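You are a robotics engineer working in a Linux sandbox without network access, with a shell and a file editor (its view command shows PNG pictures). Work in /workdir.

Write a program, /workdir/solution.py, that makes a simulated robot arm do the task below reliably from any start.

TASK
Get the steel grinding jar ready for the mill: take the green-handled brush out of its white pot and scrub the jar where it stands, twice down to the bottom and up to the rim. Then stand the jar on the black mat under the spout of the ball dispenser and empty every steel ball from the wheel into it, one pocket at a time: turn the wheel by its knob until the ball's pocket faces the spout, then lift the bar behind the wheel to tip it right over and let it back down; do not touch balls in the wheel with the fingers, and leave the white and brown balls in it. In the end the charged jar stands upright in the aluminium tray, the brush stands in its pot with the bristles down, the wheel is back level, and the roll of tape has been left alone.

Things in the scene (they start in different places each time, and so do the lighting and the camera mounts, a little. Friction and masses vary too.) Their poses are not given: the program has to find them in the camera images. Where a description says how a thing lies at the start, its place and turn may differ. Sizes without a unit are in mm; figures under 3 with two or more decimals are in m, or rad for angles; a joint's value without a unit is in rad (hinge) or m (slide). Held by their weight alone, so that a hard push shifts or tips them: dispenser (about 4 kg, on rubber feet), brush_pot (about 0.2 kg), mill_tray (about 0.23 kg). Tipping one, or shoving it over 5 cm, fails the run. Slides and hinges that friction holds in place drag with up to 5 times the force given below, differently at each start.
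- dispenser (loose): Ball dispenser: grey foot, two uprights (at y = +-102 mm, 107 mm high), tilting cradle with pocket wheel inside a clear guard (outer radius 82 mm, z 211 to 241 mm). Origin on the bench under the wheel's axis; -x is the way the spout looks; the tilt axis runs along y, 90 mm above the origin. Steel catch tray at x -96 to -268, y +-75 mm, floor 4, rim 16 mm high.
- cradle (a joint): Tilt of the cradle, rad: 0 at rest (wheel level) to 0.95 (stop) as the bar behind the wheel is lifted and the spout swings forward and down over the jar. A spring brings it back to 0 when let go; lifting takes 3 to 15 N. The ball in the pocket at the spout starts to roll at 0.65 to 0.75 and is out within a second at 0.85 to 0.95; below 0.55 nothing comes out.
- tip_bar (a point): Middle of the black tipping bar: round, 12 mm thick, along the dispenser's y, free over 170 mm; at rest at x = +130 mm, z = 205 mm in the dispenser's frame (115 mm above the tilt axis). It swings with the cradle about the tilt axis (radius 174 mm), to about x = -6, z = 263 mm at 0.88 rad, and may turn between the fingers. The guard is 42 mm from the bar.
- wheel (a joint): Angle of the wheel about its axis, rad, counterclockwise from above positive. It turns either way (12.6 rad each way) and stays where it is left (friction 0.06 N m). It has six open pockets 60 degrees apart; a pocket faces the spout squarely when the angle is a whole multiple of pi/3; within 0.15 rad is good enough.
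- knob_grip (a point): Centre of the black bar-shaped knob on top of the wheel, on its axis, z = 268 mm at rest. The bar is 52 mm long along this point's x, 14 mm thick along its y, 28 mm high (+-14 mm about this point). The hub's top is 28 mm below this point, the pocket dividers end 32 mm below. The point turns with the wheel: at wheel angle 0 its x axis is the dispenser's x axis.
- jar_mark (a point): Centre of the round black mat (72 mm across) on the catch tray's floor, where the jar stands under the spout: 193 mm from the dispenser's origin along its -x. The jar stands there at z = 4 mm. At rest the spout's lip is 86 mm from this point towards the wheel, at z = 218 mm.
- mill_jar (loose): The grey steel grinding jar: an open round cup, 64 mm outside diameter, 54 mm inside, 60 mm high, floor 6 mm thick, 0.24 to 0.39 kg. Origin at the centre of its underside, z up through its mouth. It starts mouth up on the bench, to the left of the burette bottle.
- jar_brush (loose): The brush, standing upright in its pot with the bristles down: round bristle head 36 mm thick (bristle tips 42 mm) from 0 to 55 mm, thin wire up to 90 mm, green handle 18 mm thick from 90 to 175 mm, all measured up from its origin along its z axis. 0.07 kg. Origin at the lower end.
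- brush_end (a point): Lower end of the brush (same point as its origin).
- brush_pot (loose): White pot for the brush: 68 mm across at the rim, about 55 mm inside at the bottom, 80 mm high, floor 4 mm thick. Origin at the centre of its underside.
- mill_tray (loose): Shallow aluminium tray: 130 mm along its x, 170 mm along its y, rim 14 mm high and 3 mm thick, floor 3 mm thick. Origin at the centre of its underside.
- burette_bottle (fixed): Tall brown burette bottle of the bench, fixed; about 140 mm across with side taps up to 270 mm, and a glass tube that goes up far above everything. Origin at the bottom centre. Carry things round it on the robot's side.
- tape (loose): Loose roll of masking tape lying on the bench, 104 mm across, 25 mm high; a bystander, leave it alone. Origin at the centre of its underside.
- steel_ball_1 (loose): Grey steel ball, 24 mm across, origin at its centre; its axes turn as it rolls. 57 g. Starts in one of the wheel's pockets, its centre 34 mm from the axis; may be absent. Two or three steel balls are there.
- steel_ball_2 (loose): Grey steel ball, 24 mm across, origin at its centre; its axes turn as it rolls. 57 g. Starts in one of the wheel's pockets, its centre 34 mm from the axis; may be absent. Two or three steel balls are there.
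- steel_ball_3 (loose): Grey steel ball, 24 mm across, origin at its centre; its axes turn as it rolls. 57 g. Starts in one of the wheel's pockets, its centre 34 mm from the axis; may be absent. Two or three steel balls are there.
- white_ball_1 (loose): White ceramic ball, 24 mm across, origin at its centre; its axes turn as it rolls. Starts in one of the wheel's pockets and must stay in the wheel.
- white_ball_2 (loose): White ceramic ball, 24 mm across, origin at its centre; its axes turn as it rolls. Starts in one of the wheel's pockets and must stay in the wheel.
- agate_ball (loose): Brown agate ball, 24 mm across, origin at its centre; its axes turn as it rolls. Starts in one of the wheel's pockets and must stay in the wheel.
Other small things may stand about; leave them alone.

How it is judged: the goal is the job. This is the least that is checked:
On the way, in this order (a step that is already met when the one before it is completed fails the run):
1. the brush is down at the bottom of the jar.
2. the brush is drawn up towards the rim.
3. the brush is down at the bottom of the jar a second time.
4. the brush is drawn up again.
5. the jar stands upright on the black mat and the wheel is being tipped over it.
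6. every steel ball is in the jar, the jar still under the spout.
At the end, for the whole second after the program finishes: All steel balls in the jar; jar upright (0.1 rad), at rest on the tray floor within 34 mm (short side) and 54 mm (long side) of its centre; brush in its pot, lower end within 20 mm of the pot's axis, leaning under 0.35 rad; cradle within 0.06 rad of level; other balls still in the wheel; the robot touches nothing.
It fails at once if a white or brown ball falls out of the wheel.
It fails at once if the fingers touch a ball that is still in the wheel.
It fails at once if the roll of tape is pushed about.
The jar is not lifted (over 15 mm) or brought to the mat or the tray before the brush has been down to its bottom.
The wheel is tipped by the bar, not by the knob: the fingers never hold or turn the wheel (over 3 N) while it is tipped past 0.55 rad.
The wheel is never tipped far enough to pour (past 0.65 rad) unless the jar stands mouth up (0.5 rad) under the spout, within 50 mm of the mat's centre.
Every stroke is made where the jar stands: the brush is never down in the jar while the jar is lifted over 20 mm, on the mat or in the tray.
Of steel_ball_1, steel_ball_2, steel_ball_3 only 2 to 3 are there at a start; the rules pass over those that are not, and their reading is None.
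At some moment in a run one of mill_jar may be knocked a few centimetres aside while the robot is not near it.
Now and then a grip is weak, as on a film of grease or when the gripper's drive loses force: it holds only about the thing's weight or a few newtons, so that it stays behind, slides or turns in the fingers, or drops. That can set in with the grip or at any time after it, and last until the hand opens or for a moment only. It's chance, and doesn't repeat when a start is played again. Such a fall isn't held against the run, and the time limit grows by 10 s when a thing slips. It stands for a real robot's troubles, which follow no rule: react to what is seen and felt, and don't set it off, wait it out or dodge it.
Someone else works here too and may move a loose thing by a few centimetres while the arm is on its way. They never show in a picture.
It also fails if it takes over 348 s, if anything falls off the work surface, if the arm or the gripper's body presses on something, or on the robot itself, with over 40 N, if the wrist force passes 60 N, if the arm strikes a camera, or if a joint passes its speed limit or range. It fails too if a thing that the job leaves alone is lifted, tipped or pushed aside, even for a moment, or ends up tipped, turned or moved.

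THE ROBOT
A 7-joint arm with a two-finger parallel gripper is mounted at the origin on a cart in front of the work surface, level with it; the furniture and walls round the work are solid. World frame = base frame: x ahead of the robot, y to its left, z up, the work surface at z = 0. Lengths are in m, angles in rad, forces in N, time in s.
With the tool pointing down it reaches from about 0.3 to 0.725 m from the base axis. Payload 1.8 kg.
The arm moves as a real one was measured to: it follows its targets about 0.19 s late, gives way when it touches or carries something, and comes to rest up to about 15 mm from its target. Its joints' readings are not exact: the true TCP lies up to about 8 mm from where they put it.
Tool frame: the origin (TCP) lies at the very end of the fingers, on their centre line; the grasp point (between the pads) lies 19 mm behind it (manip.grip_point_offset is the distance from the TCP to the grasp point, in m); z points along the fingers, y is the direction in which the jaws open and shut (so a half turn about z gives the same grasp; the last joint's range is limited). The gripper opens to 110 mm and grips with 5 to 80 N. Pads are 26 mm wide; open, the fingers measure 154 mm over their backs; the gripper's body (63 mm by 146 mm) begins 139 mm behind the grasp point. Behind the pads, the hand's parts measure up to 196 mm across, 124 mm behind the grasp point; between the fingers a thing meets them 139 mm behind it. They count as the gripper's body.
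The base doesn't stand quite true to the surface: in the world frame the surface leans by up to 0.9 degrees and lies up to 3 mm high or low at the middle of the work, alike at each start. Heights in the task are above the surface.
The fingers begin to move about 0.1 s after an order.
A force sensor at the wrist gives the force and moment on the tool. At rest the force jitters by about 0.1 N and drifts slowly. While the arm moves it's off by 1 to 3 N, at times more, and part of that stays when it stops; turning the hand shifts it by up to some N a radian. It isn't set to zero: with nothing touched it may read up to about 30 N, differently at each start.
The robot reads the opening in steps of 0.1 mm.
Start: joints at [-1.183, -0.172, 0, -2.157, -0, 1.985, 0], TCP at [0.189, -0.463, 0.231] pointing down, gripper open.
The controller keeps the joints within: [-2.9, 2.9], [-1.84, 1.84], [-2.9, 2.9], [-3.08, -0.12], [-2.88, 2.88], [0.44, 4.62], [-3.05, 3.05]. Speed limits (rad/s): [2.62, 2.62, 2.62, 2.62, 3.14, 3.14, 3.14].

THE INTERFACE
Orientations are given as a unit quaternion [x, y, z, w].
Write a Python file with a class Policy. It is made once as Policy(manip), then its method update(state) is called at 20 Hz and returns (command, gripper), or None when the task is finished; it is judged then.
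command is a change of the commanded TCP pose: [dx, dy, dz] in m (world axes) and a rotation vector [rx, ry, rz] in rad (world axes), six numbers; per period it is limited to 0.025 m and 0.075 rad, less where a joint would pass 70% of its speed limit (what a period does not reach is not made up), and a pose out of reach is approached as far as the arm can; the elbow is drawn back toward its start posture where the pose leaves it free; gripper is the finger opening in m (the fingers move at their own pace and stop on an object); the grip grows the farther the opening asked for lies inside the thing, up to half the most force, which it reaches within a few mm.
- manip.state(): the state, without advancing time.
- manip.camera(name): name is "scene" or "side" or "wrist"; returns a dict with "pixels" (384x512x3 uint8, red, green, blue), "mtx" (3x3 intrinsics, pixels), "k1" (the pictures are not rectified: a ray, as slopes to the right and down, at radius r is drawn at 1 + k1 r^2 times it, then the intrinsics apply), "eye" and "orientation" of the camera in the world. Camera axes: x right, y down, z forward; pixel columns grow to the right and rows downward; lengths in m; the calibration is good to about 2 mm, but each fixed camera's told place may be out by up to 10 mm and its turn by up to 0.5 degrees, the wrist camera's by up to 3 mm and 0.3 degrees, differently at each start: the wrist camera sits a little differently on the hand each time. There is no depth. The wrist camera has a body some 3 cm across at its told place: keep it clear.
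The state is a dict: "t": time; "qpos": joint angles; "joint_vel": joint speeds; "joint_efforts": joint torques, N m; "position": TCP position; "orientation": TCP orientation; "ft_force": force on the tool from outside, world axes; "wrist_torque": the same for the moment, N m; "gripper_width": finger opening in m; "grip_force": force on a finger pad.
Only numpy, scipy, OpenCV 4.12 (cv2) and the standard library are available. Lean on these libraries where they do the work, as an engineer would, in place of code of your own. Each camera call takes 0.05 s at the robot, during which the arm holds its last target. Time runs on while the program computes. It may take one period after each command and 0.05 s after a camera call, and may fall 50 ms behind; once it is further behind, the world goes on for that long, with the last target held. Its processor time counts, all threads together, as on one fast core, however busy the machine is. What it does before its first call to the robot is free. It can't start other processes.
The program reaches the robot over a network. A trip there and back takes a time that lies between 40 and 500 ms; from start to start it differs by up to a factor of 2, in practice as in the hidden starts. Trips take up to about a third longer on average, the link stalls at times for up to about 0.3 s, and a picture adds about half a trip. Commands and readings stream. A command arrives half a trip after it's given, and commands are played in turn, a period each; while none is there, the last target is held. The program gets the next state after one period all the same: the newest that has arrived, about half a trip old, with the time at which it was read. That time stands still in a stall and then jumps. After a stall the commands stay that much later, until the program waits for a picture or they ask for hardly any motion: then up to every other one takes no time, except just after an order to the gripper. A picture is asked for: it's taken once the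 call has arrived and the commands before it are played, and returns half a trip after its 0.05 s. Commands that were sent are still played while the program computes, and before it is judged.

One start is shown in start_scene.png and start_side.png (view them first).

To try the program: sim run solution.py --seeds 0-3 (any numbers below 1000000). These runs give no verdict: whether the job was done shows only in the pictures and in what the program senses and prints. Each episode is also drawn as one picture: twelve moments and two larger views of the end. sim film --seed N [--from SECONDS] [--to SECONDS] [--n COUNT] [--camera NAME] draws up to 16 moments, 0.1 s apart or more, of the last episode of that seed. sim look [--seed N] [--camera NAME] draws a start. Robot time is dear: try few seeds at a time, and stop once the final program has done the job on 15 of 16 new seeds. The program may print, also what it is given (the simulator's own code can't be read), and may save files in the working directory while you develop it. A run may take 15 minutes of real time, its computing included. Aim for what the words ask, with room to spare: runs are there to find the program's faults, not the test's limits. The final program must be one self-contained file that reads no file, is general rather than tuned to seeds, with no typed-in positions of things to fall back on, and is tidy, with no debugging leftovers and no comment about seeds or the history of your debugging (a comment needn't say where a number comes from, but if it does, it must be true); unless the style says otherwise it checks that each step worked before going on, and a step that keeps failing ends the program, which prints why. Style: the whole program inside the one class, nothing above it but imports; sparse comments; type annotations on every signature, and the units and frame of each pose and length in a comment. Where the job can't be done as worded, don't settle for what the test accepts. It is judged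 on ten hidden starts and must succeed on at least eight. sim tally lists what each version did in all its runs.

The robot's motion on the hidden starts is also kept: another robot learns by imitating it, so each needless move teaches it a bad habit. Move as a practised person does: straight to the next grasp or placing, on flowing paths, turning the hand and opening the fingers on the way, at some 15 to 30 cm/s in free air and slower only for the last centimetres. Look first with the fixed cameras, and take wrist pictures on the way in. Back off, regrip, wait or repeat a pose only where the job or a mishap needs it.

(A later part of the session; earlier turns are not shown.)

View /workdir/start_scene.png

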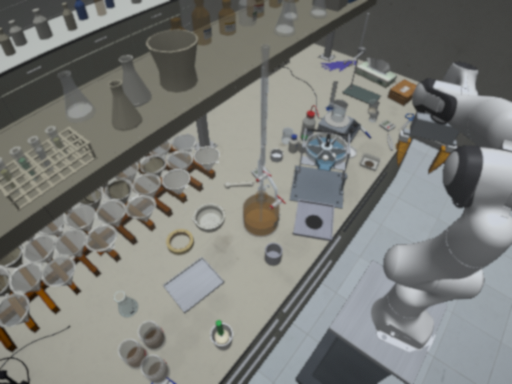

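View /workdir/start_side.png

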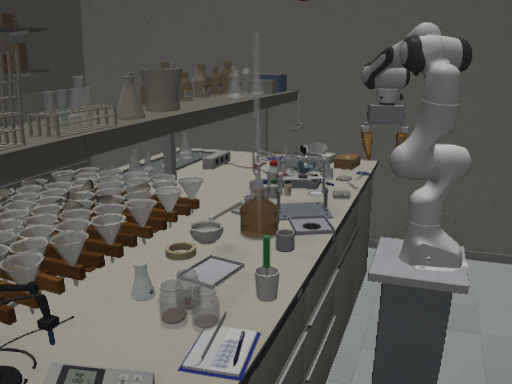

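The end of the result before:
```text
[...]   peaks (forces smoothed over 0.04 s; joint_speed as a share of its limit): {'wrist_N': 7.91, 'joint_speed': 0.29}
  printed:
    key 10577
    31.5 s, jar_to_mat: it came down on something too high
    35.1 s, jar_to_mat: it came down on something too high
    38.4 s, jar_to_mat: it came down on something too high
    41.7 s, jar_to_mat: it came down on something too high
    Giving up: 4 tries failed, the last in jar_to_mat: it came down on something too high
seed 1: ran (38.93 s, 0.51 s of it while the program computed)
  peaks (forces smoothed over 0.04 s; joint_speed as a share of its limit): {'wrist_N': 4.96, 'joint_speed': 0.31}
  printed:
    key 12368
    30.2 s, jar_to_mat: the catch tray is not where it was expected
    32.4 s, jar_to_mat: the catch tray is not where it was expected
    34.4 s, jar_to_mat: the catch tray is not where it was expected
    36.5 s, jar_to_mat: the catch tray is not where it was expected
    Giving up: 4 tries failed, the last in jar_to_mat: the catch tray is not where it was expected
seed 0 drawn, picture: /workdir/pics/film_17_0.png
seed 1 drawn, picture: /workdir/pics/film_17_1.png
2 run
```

```bash
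cd /workdir; python3 show.py 10577 txt; python3 show.py 10577 steps | head -50; python3 show.py 12368 txt;  python3 show.py 12368 pics 3 4 8 ; cp a.png b.png; python3 show.py 10577 pics 2 3 4 6 7 8
```

View /workdir/a.png

View /workdir/b.png

```text
0.0 #1 scene catch tray [ 0.4214 -0.2278  0.      1.6165] score 0.65 moved [-103.6 -227.8    0. ]
0.0 #1 scene tray and foot [ 0.4243 -0.2203  0.     -1.517 ] score 0.61 moved [2.8 7.5 0. ]
0.0 #1 scene tray [0.5192 0.388  0.     0.0403] score 0.71 moved [ -5.8 388.    0. ]
0.0 #1 scene jar [0.4084 0.222  0.     0.    ] score 0.64 moved [-116.6  222.     0. ]
4.1 #2 wrist pot [0.3705 0.2965 0.     0.    ] score 0.56 moved [16.3  0.3  0. ]
4.1 brush [-0.37  0.45 -0.1  -0.09  0.06] 0.3
4.1 #2 brush [0.371  0.2971 0.0038] [-0.0179  0.0118  0.9998]
8.1 brush [-0.92  1.45  0.48  0.26  0.21] 0.55
8.1 #3 brush [0.4208 0.2252 0.1068] [ 0.0041 -0.03    0.9995]
8.1 #3 wrist jar [0.4304 0.2145 0.     0.    ] score 0.42 moved [ 5.6 -7.7  0. ]
11.8 brush [-0.56 -0.08  0.14  0.02 -0.07] 0.56
11.8 #4 brush [ 0.4311  0.2147 -0.0056] [ 0.0068 -0.0128  0.9999]
11.8 #4 wrist jar [0.4294 0.2162 0.     0.    ] score 0.40 moved [-1.   1.7  0. ]
12.9 brush [-0.42 -0.01  0.12 -0.05  0.09] 0.55
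12.9 #5 brush [0.4392 0.2227 0.0518] [-0.0174 -0.0306  0.9994]
16.7 brush [-0.31 -0.03  0.08 -0.    0.06] 0.55
16.7 #6 brush [0.3856 0.2887 0.127 ] [-0.0304 -0.0039  0.9995]
16.7 #6 wrist pot [0.373  0.2956 0.     0.    ] score 0.42 moved [ 2.5 -0.9  0. ]
23.3 #7 wrist jar [0.429  0.2172 0.     0.    ] score 0.66 moved [-0.4  1.1  0. ]
29.1 #8 wrist jar rim [ 0.4286 -0.1826  0.0435  0.    ] score 0.53 moved [ 1.8 13.   0. ]
29.1 #8 wrist catch tray [ 0.4448 -0.225   0.     -1.4986] score 0.32 moved [ 4.2 -5.   0. ]
33.0 #9 wrist jar rim [ 0.4434 -0.2166  0.049   0.    ] score 0.48 moved [ 1.2 -1.4  0. ]
33.0 #9 wrist catch tray [ 0.4441 -0.23    0.     -1.4829] score 0.39 moved [-0.7 -5.   0. ]
36.5 #10 wrist jar rim [ 0.4381 -0.2214  0.0449  0.    ] score 0.49 moved [ 0.4 -0.4  0. ]
36.5 #10 wrist catch tray [ 0.4438 -0.2301  0.     -1.4965] score 0.46 moved [-0.3 -0.1  0. ]
39.8 #11 wrist jar rim [ 0.4356 -0.2214  0.0448  0.    ] score 0.50 moved [-0.5  0.2  0. ]
39.8 #11 wrist catch tray [ 0.444  -0.23    0.     -1.4924] score 0.47 moved [0.2 0.1 0. ]
0.00 scrub_jar/take_brush/travel/move [ 0.19  -0.462  0.232 -1.176  0.   ] err [-0. -2.  0.] trim [0. 0. 0.] F [0. 0. 0.] w 110.5 g 0
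4.10 scrub_jar/take_brush/move [0.355 0.296 0.214 1.648 0.   ] err [-16. -31.  10.] trim [-0.  0.  0.] F [-1. -4.  0.] w 60.1 g 0
5.64 scrub_jar/take_brush/settle [0.369 0.299 0.126 1.648 0.   ] err [-0.  1. 15.] trim [ 0. -2.  1.] F [-2. -4. -0.] w 60.1 g 0
5.95 scrub_jar/take_brush/grip [0.369 0.299 0.126 1.648 0.   ] err [-1. -1.  3.] trim [ 1. -1.  1.] F [-1. -4. -0.] w 60.1 g 0
6.43 scrub_jar/carry_brush/move [0.369 0.299 0.127 1.648 0.   ] err [-0. -0.  3.] trim [ 1. -1. -0.] F [-1. -4. -0.] w 15.2 g 40
8.05 scrub_jar/aim_brush/move [ 0.425  0.222  0.23   1.648 -0.019] err [-11.  16.  18.] trim [-2. -4. -0.] F [-1. -5. -1.] w 15.2 g 40
8.86 scrub_jar/aim_brush/settle [0.428 0.216 0.209 1.648 0.003] err [-5.  1. 14.] trim [ 2. -1. -0.] F [-2. -4. -1.] w 15.2 g 40
9.91 scrub_jar/lower_brush/touch_down/move [0.428 0.216 0.209 1.648 0.003] err [ 0. -0.  1.] trim [ 9. -3.  1.] F [-2. -4. -1.] w 15.2 g 40
11.81 scrub_jar/move [0.428 0.216 0.132 1.648 0.003] err [ 3. -1.  0.] trim [ 4. -3.  1.] F [-2. -4.  3.] w 15.2 g 40
12.76 scrub_jar/wait [0.427 0.219 0.195 1.648 0.01 ] err [  8.   3. -26.] trim [ 2. -4.  1.] F [-2. -4. -0.] w 15.2 g 40
12.91 scrub_jar/lower_brush/touch_down/move [0.427 0.219 0.194 1.648 0.01 ] err [ 8.  3. -8.] trim [ 2. -5.  1.] F [-2. -4. -0.] w 15.2 g 40
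15.02 stow_brush/carry_brush/move [0.427 0.219 0.132 1.648 0.019] err [ 4. -1.  0.] trim [ 5. -3.  1.] F [-2. -4.  3.] w 15.2 g 40
16.66 stow_brush/aim_brush/move [0.368 0.3   0.265 1.648 0.019] err [ 27. -25.   6.] trim [-1. -5.  1.] F [-2. -3. -0.] w 15.2 g 40
17.62 stow_brush/aim_brush/settle [0.37  0.3   0.236 1.648 0.025] err [ 0. -9. 14.] trim [-3. -1.  1.] F [-1. -4. -1.] w 15.2 g 40
18.82 stow_brush/lower_brush/touch_down/move [0.37  0.3   0.235 1.648 0.025] err [-1.  1.  0.] trim [4. 7. 1.] F [-2. -4. -1.] w 15.2 g 40
21.12 stow_brush/release [0.37  0.3   0.13  1.648 0.025] err [3. 0. 2.] trim [ 4. -1.  1.] F [-1. -4. -0.] w 15.2 g 40
21.48 jar_to_mat/take_jar/travel/move [0.37  0.3   0.131 1.648 0.025] err [ 3.  0. -2.] trim [ 3. -1.  1.] F [-1. -4.  0.] w 41.2 g 0
23.33 jar_to_mat/take_jar/move [ 0.429  0.216  0.094  1.616 -0.   ] err [ 1. -3. 53.] trim [-1. -1.  0.] F [-2. -4.  0.] w 100.0 g 0
24.89 jar_to_mat/take_jar/settle [0.429 0.217 0.024 1.616 0.   ] err [ 1. -1. 32.] trim [-2.  2. -0.] F [-2. -4. -0.] w 100.0 g 0
25.30 jar_to_mat/take_jar/grip [0.429 0.217 0.024 1.616 0.   ] err [ 0. -1.  4.] trim [-2.  3. -1.] F [-2. -4. -0.] w 100.0 g 0
25.95 jar_to_mat/carry_jar/move [0.429 0.217 0.025 1.616 0.   ] err [-0.  0.  1.] trim [-2.  3. -1.] F [-2. -4.  0.] w 61.6 g 40
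29.10 jar_to_mat/set_jar_down/move [ 0.44  -0.21   0.067  1.625  0.   ] err [-39.  71.   4.] trim [-3.  1.  1.] F [-1. -3. -2.] w 58.8 g 40
30.15 jar_to_mat/set_jar_down/settle [ 0.443 -0.238  0.051  1.625  0.   ] err [-9. 18.  8.] trim [2. 0. 4.] F [-2. -4. -2.] w 58.8 g 40
30.87 jar_to_mat/set_jar_down/touch_down/move [ 0.443 -0.238  0.051  1.625  0.   ] err [-2.  2.  1.] trim [ 8. -0.  4.] F [-2. -4. -3.] w 58.8 g 40
31.51 back_off/move [ 0.445 -0.237  0.05   1.625  0.   ] err [ 0.  0. -1.] trim [ 1. -1.  1.] F [-2. -4.  2.] w 58.8 g 40
32.37 jar_to_mat/carry_jar/move [ 0.445 -0.237  0.089  1.625  0.   ] err [  4.  -1. -33.] trim [-1.  0.  3.] F [-2. -4. -3.] w 58.8 g 40
32.97 jar_to_mat/set_jar_down/move [ 0.443 -0.228  0.067  1.643  0.   ] err [ 8. -8. 16.] trim [-8. -0.  6.] F [-1. -4. -3.] w 58.8 g 40
33.92 jar_to_mat/set_jar_down/settle [ 0.441 -0.242  0.051  1.643  0.   ] err [-6.  9. 12.] trim [ 1. -3.  5.] F [-1. -4. -2.] w 58.8 g 40
34.52 jar_to_mat/set_jar_down/touch_down/move [ 0.441 -0.242  0.051  1.643  0.   ] err [-2.  3.  2.] trim [ 6. -6.  5.] F [-2. -4. -3.] w 58.8 g 40
35.07 back_off/move [ 0.443 -0.242  0.05   1.643  0.   ] err [-0. -0. -1.] trim [ 1. -1.  1.] F [-2. -4.  2.] w 58.8 g 40
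35.92 jar_to_mat/carry_jar/move [ 0.443 -0.242  0.089  1.643  0.   ] err [  6.   1. -20.] trim [-4. -2.  1.] F [-2. -4. -2.] w 58.8 g 40
36.52 jar_to_mat/set_jar_down/move [ 0.441 -0.232  0.067  1.659  0.   ] err [-1. -6.  8.] trim [-7. -1.  1.] F [-0. -5. -3.] w 58.8 g 40
37.27 jar_to_mat/set_jar_down/settle [ 0.441 -0.242  0.051  1.659  0.   ] err [-7. 10. 10.] trim [-1. -4.  3.] F [-1. -4. -2.] w 58.8 g 40
37.88 jar_to_mat/set_jar_down/touch_down/move [ 0.441 -0.242  0.051  1.659  0.   ] err [-2.  2.  1.] trim [ 5. -7.  4.] F [-2. -4. -3.] w 58.8 g 40
38.37 back_off/move [ 0.441 -0.241  0.05   1.659  0.   ] err [-0. -0. -1.] trim [ 1. -2.  1.] F [-3. -3.  7.] w 58.8 g 40
39.22 jar_to_mat/carry_jar/move [ 0.441 -0.241  0.088  1.659  0.   ] err [  6.   1. -21.] trim [-4. -2.  1.] F [-2. -3. -3.] w 58.8 g 40
39.83 jar_to_mat/set_jar_down/move [ 0.44  -0.232  0.067  1.645  0.   ] err [-2. -6.  8.] trim [-7. -1.  1.] F [-2. -5. -3.] w 58.8 g 40
40.58 jar_to_mat/set_jar_down/settle [ 0.441 -0.242  0.051  1.645  0.   ] err [-8. 10. 10.] trim [-0. -3.  3.] F [-1. -4. -2.] w 58.8 g 40
41.17 jar_to_mat/set_jar_down/touch_down/move [ 0.441 -0.242  0.051  1.645  0.   ] err [-2.  3.  2.] trim [ 5. -7.  5.] F [-1. -4. -3.] w 58.8 g 40
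41.73 back_off/move [ 0.442 -0.241  0.05   1.645  0.   ] err [ 0.  0. -1.] trim [ 1. -2.  1.] F [-2. -4.  2.] w 58.8 g 40
42.58  [ 0.442 -0.241  0.089  1.645  0.   ] err [  5.  -1. -20.] trim [-3. -1.  1.] F [-2. -4. -3.] w 58.8 g 40
0.0 #1 scene catch tray [ 0.4007 -0.1483  0.      2.0874] score 0.56 moved [-124.3 -148.3    0. ]
0.0 #1 scene tray and foot [ 0.3837 -0.1203  0.     -1.0548] score 0.60 moved [-17.  28.   0.]
0.0 #1 scene tray [0.6271 0.3599 0.     0.0399] score 0.80 moved [102.1 359.9   0. ]
0.0 #1 scene jar [0.4003 0.2177 0.     0.    ] score 0.74 moved [-124.7  217.7    0. ]
4.7 #2 wrist pot [0.4366 0.4449 0.     0.    ] score 0.45 moved [1.1 0.1 0. ]
4.7 brush [ 0.27 -0.31 -0.08 -0.12  0.08] 0.29
4.7 #2 brush [0.4412 0.4411 0.0039] [-0.0246  0.0166  0.9996]
9.1 brush [-1.83  0.27  0.7   0.26  0.23] 0.63
9.1 #3 brush [0.4013 0.217  0.0992] [ 0.0233 -0.0108  0.9997]
9.1 #3 wrist jar [0.4077 0.205  0.     0.    ] score 0.39 moved [  6.3 -12.8   0. ]
13.0 brush [-0.98 -0.13  0.27  0.05 -0.17] 0.58
13.0 #4 brush [ 0.4089  0.2055 -0.0116] [ 0.009  -0.0233  0.9997]
13.0 #4 wrist jar [0.4059 0.2067 0.     0.    ] score 0.41 moved [-1.8  1.7  0. ]
14.1 brush [-0.71 -0.08  0.19  0.02  0.12] 0.54
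14.1 #5 brush [0.4137 0.2151 0.049 ] [-0.0117 -0.0421  0.999 ]
18.3 brush [-0.53 -0.07  0.15  0.03  0.1 ] 0.5
18.3 #6 brush [0.4324 0.4346 0.1226] [-0.0164 -0.0467  0.9988]
18.3 #6 wrist pot [0.4376 0.4437 0.     0.    ] score 0.40 moved [ 1.  -1.2  0. ]
25.4 #7 wrist jar [0.4053 0.2082 0.     0.    ] score 0.64 moved [-0.6  1.5  0. ]
30.2 #8 wrist jar rim [ 0.3706 -0.0894  0.0406  0.    ] score 0.65 moved [-2.2  1.   0. ]
30.2 #8 wrist catch tray [ 0.3909 -0.1489  0.     -1.0281] score 0.22 moved [  6.1 -28.7   0. ]
32.4 #9 wrist jar rim [ 0.3653 -0.0935  0.0409  0.    ] score 0.68 moved [0.9 0.7 0. ]
32.4 #9 wrist catch tray [ 0.3909 -0.1487  0.     -1.0242] score 0.22 moved [  6.1 -28.5   0. ]
34.4 #10 wrist jar rim [ 0.3629 -0.0938  0.0426  0.    ] score 0.69 moved [-0.1  0.2  0. ]
34.4 #10 wrist catch tray [ 0.3907 -0.1488  0.     -1.023 ] score 0.23 moved [  5.9 -28.6   0. ]
36.5 #11 wrist jar rim [ 0.3629 -0.0972  0.0428  0.    ] score 0.67 moved [-0.  -0.2  0. ]
36.5 #11 wrist catch tray [ 0.3898 -0.1439  0.     -0.9982] score 0.22 moved [  4.9 -23.7   0. ]
```

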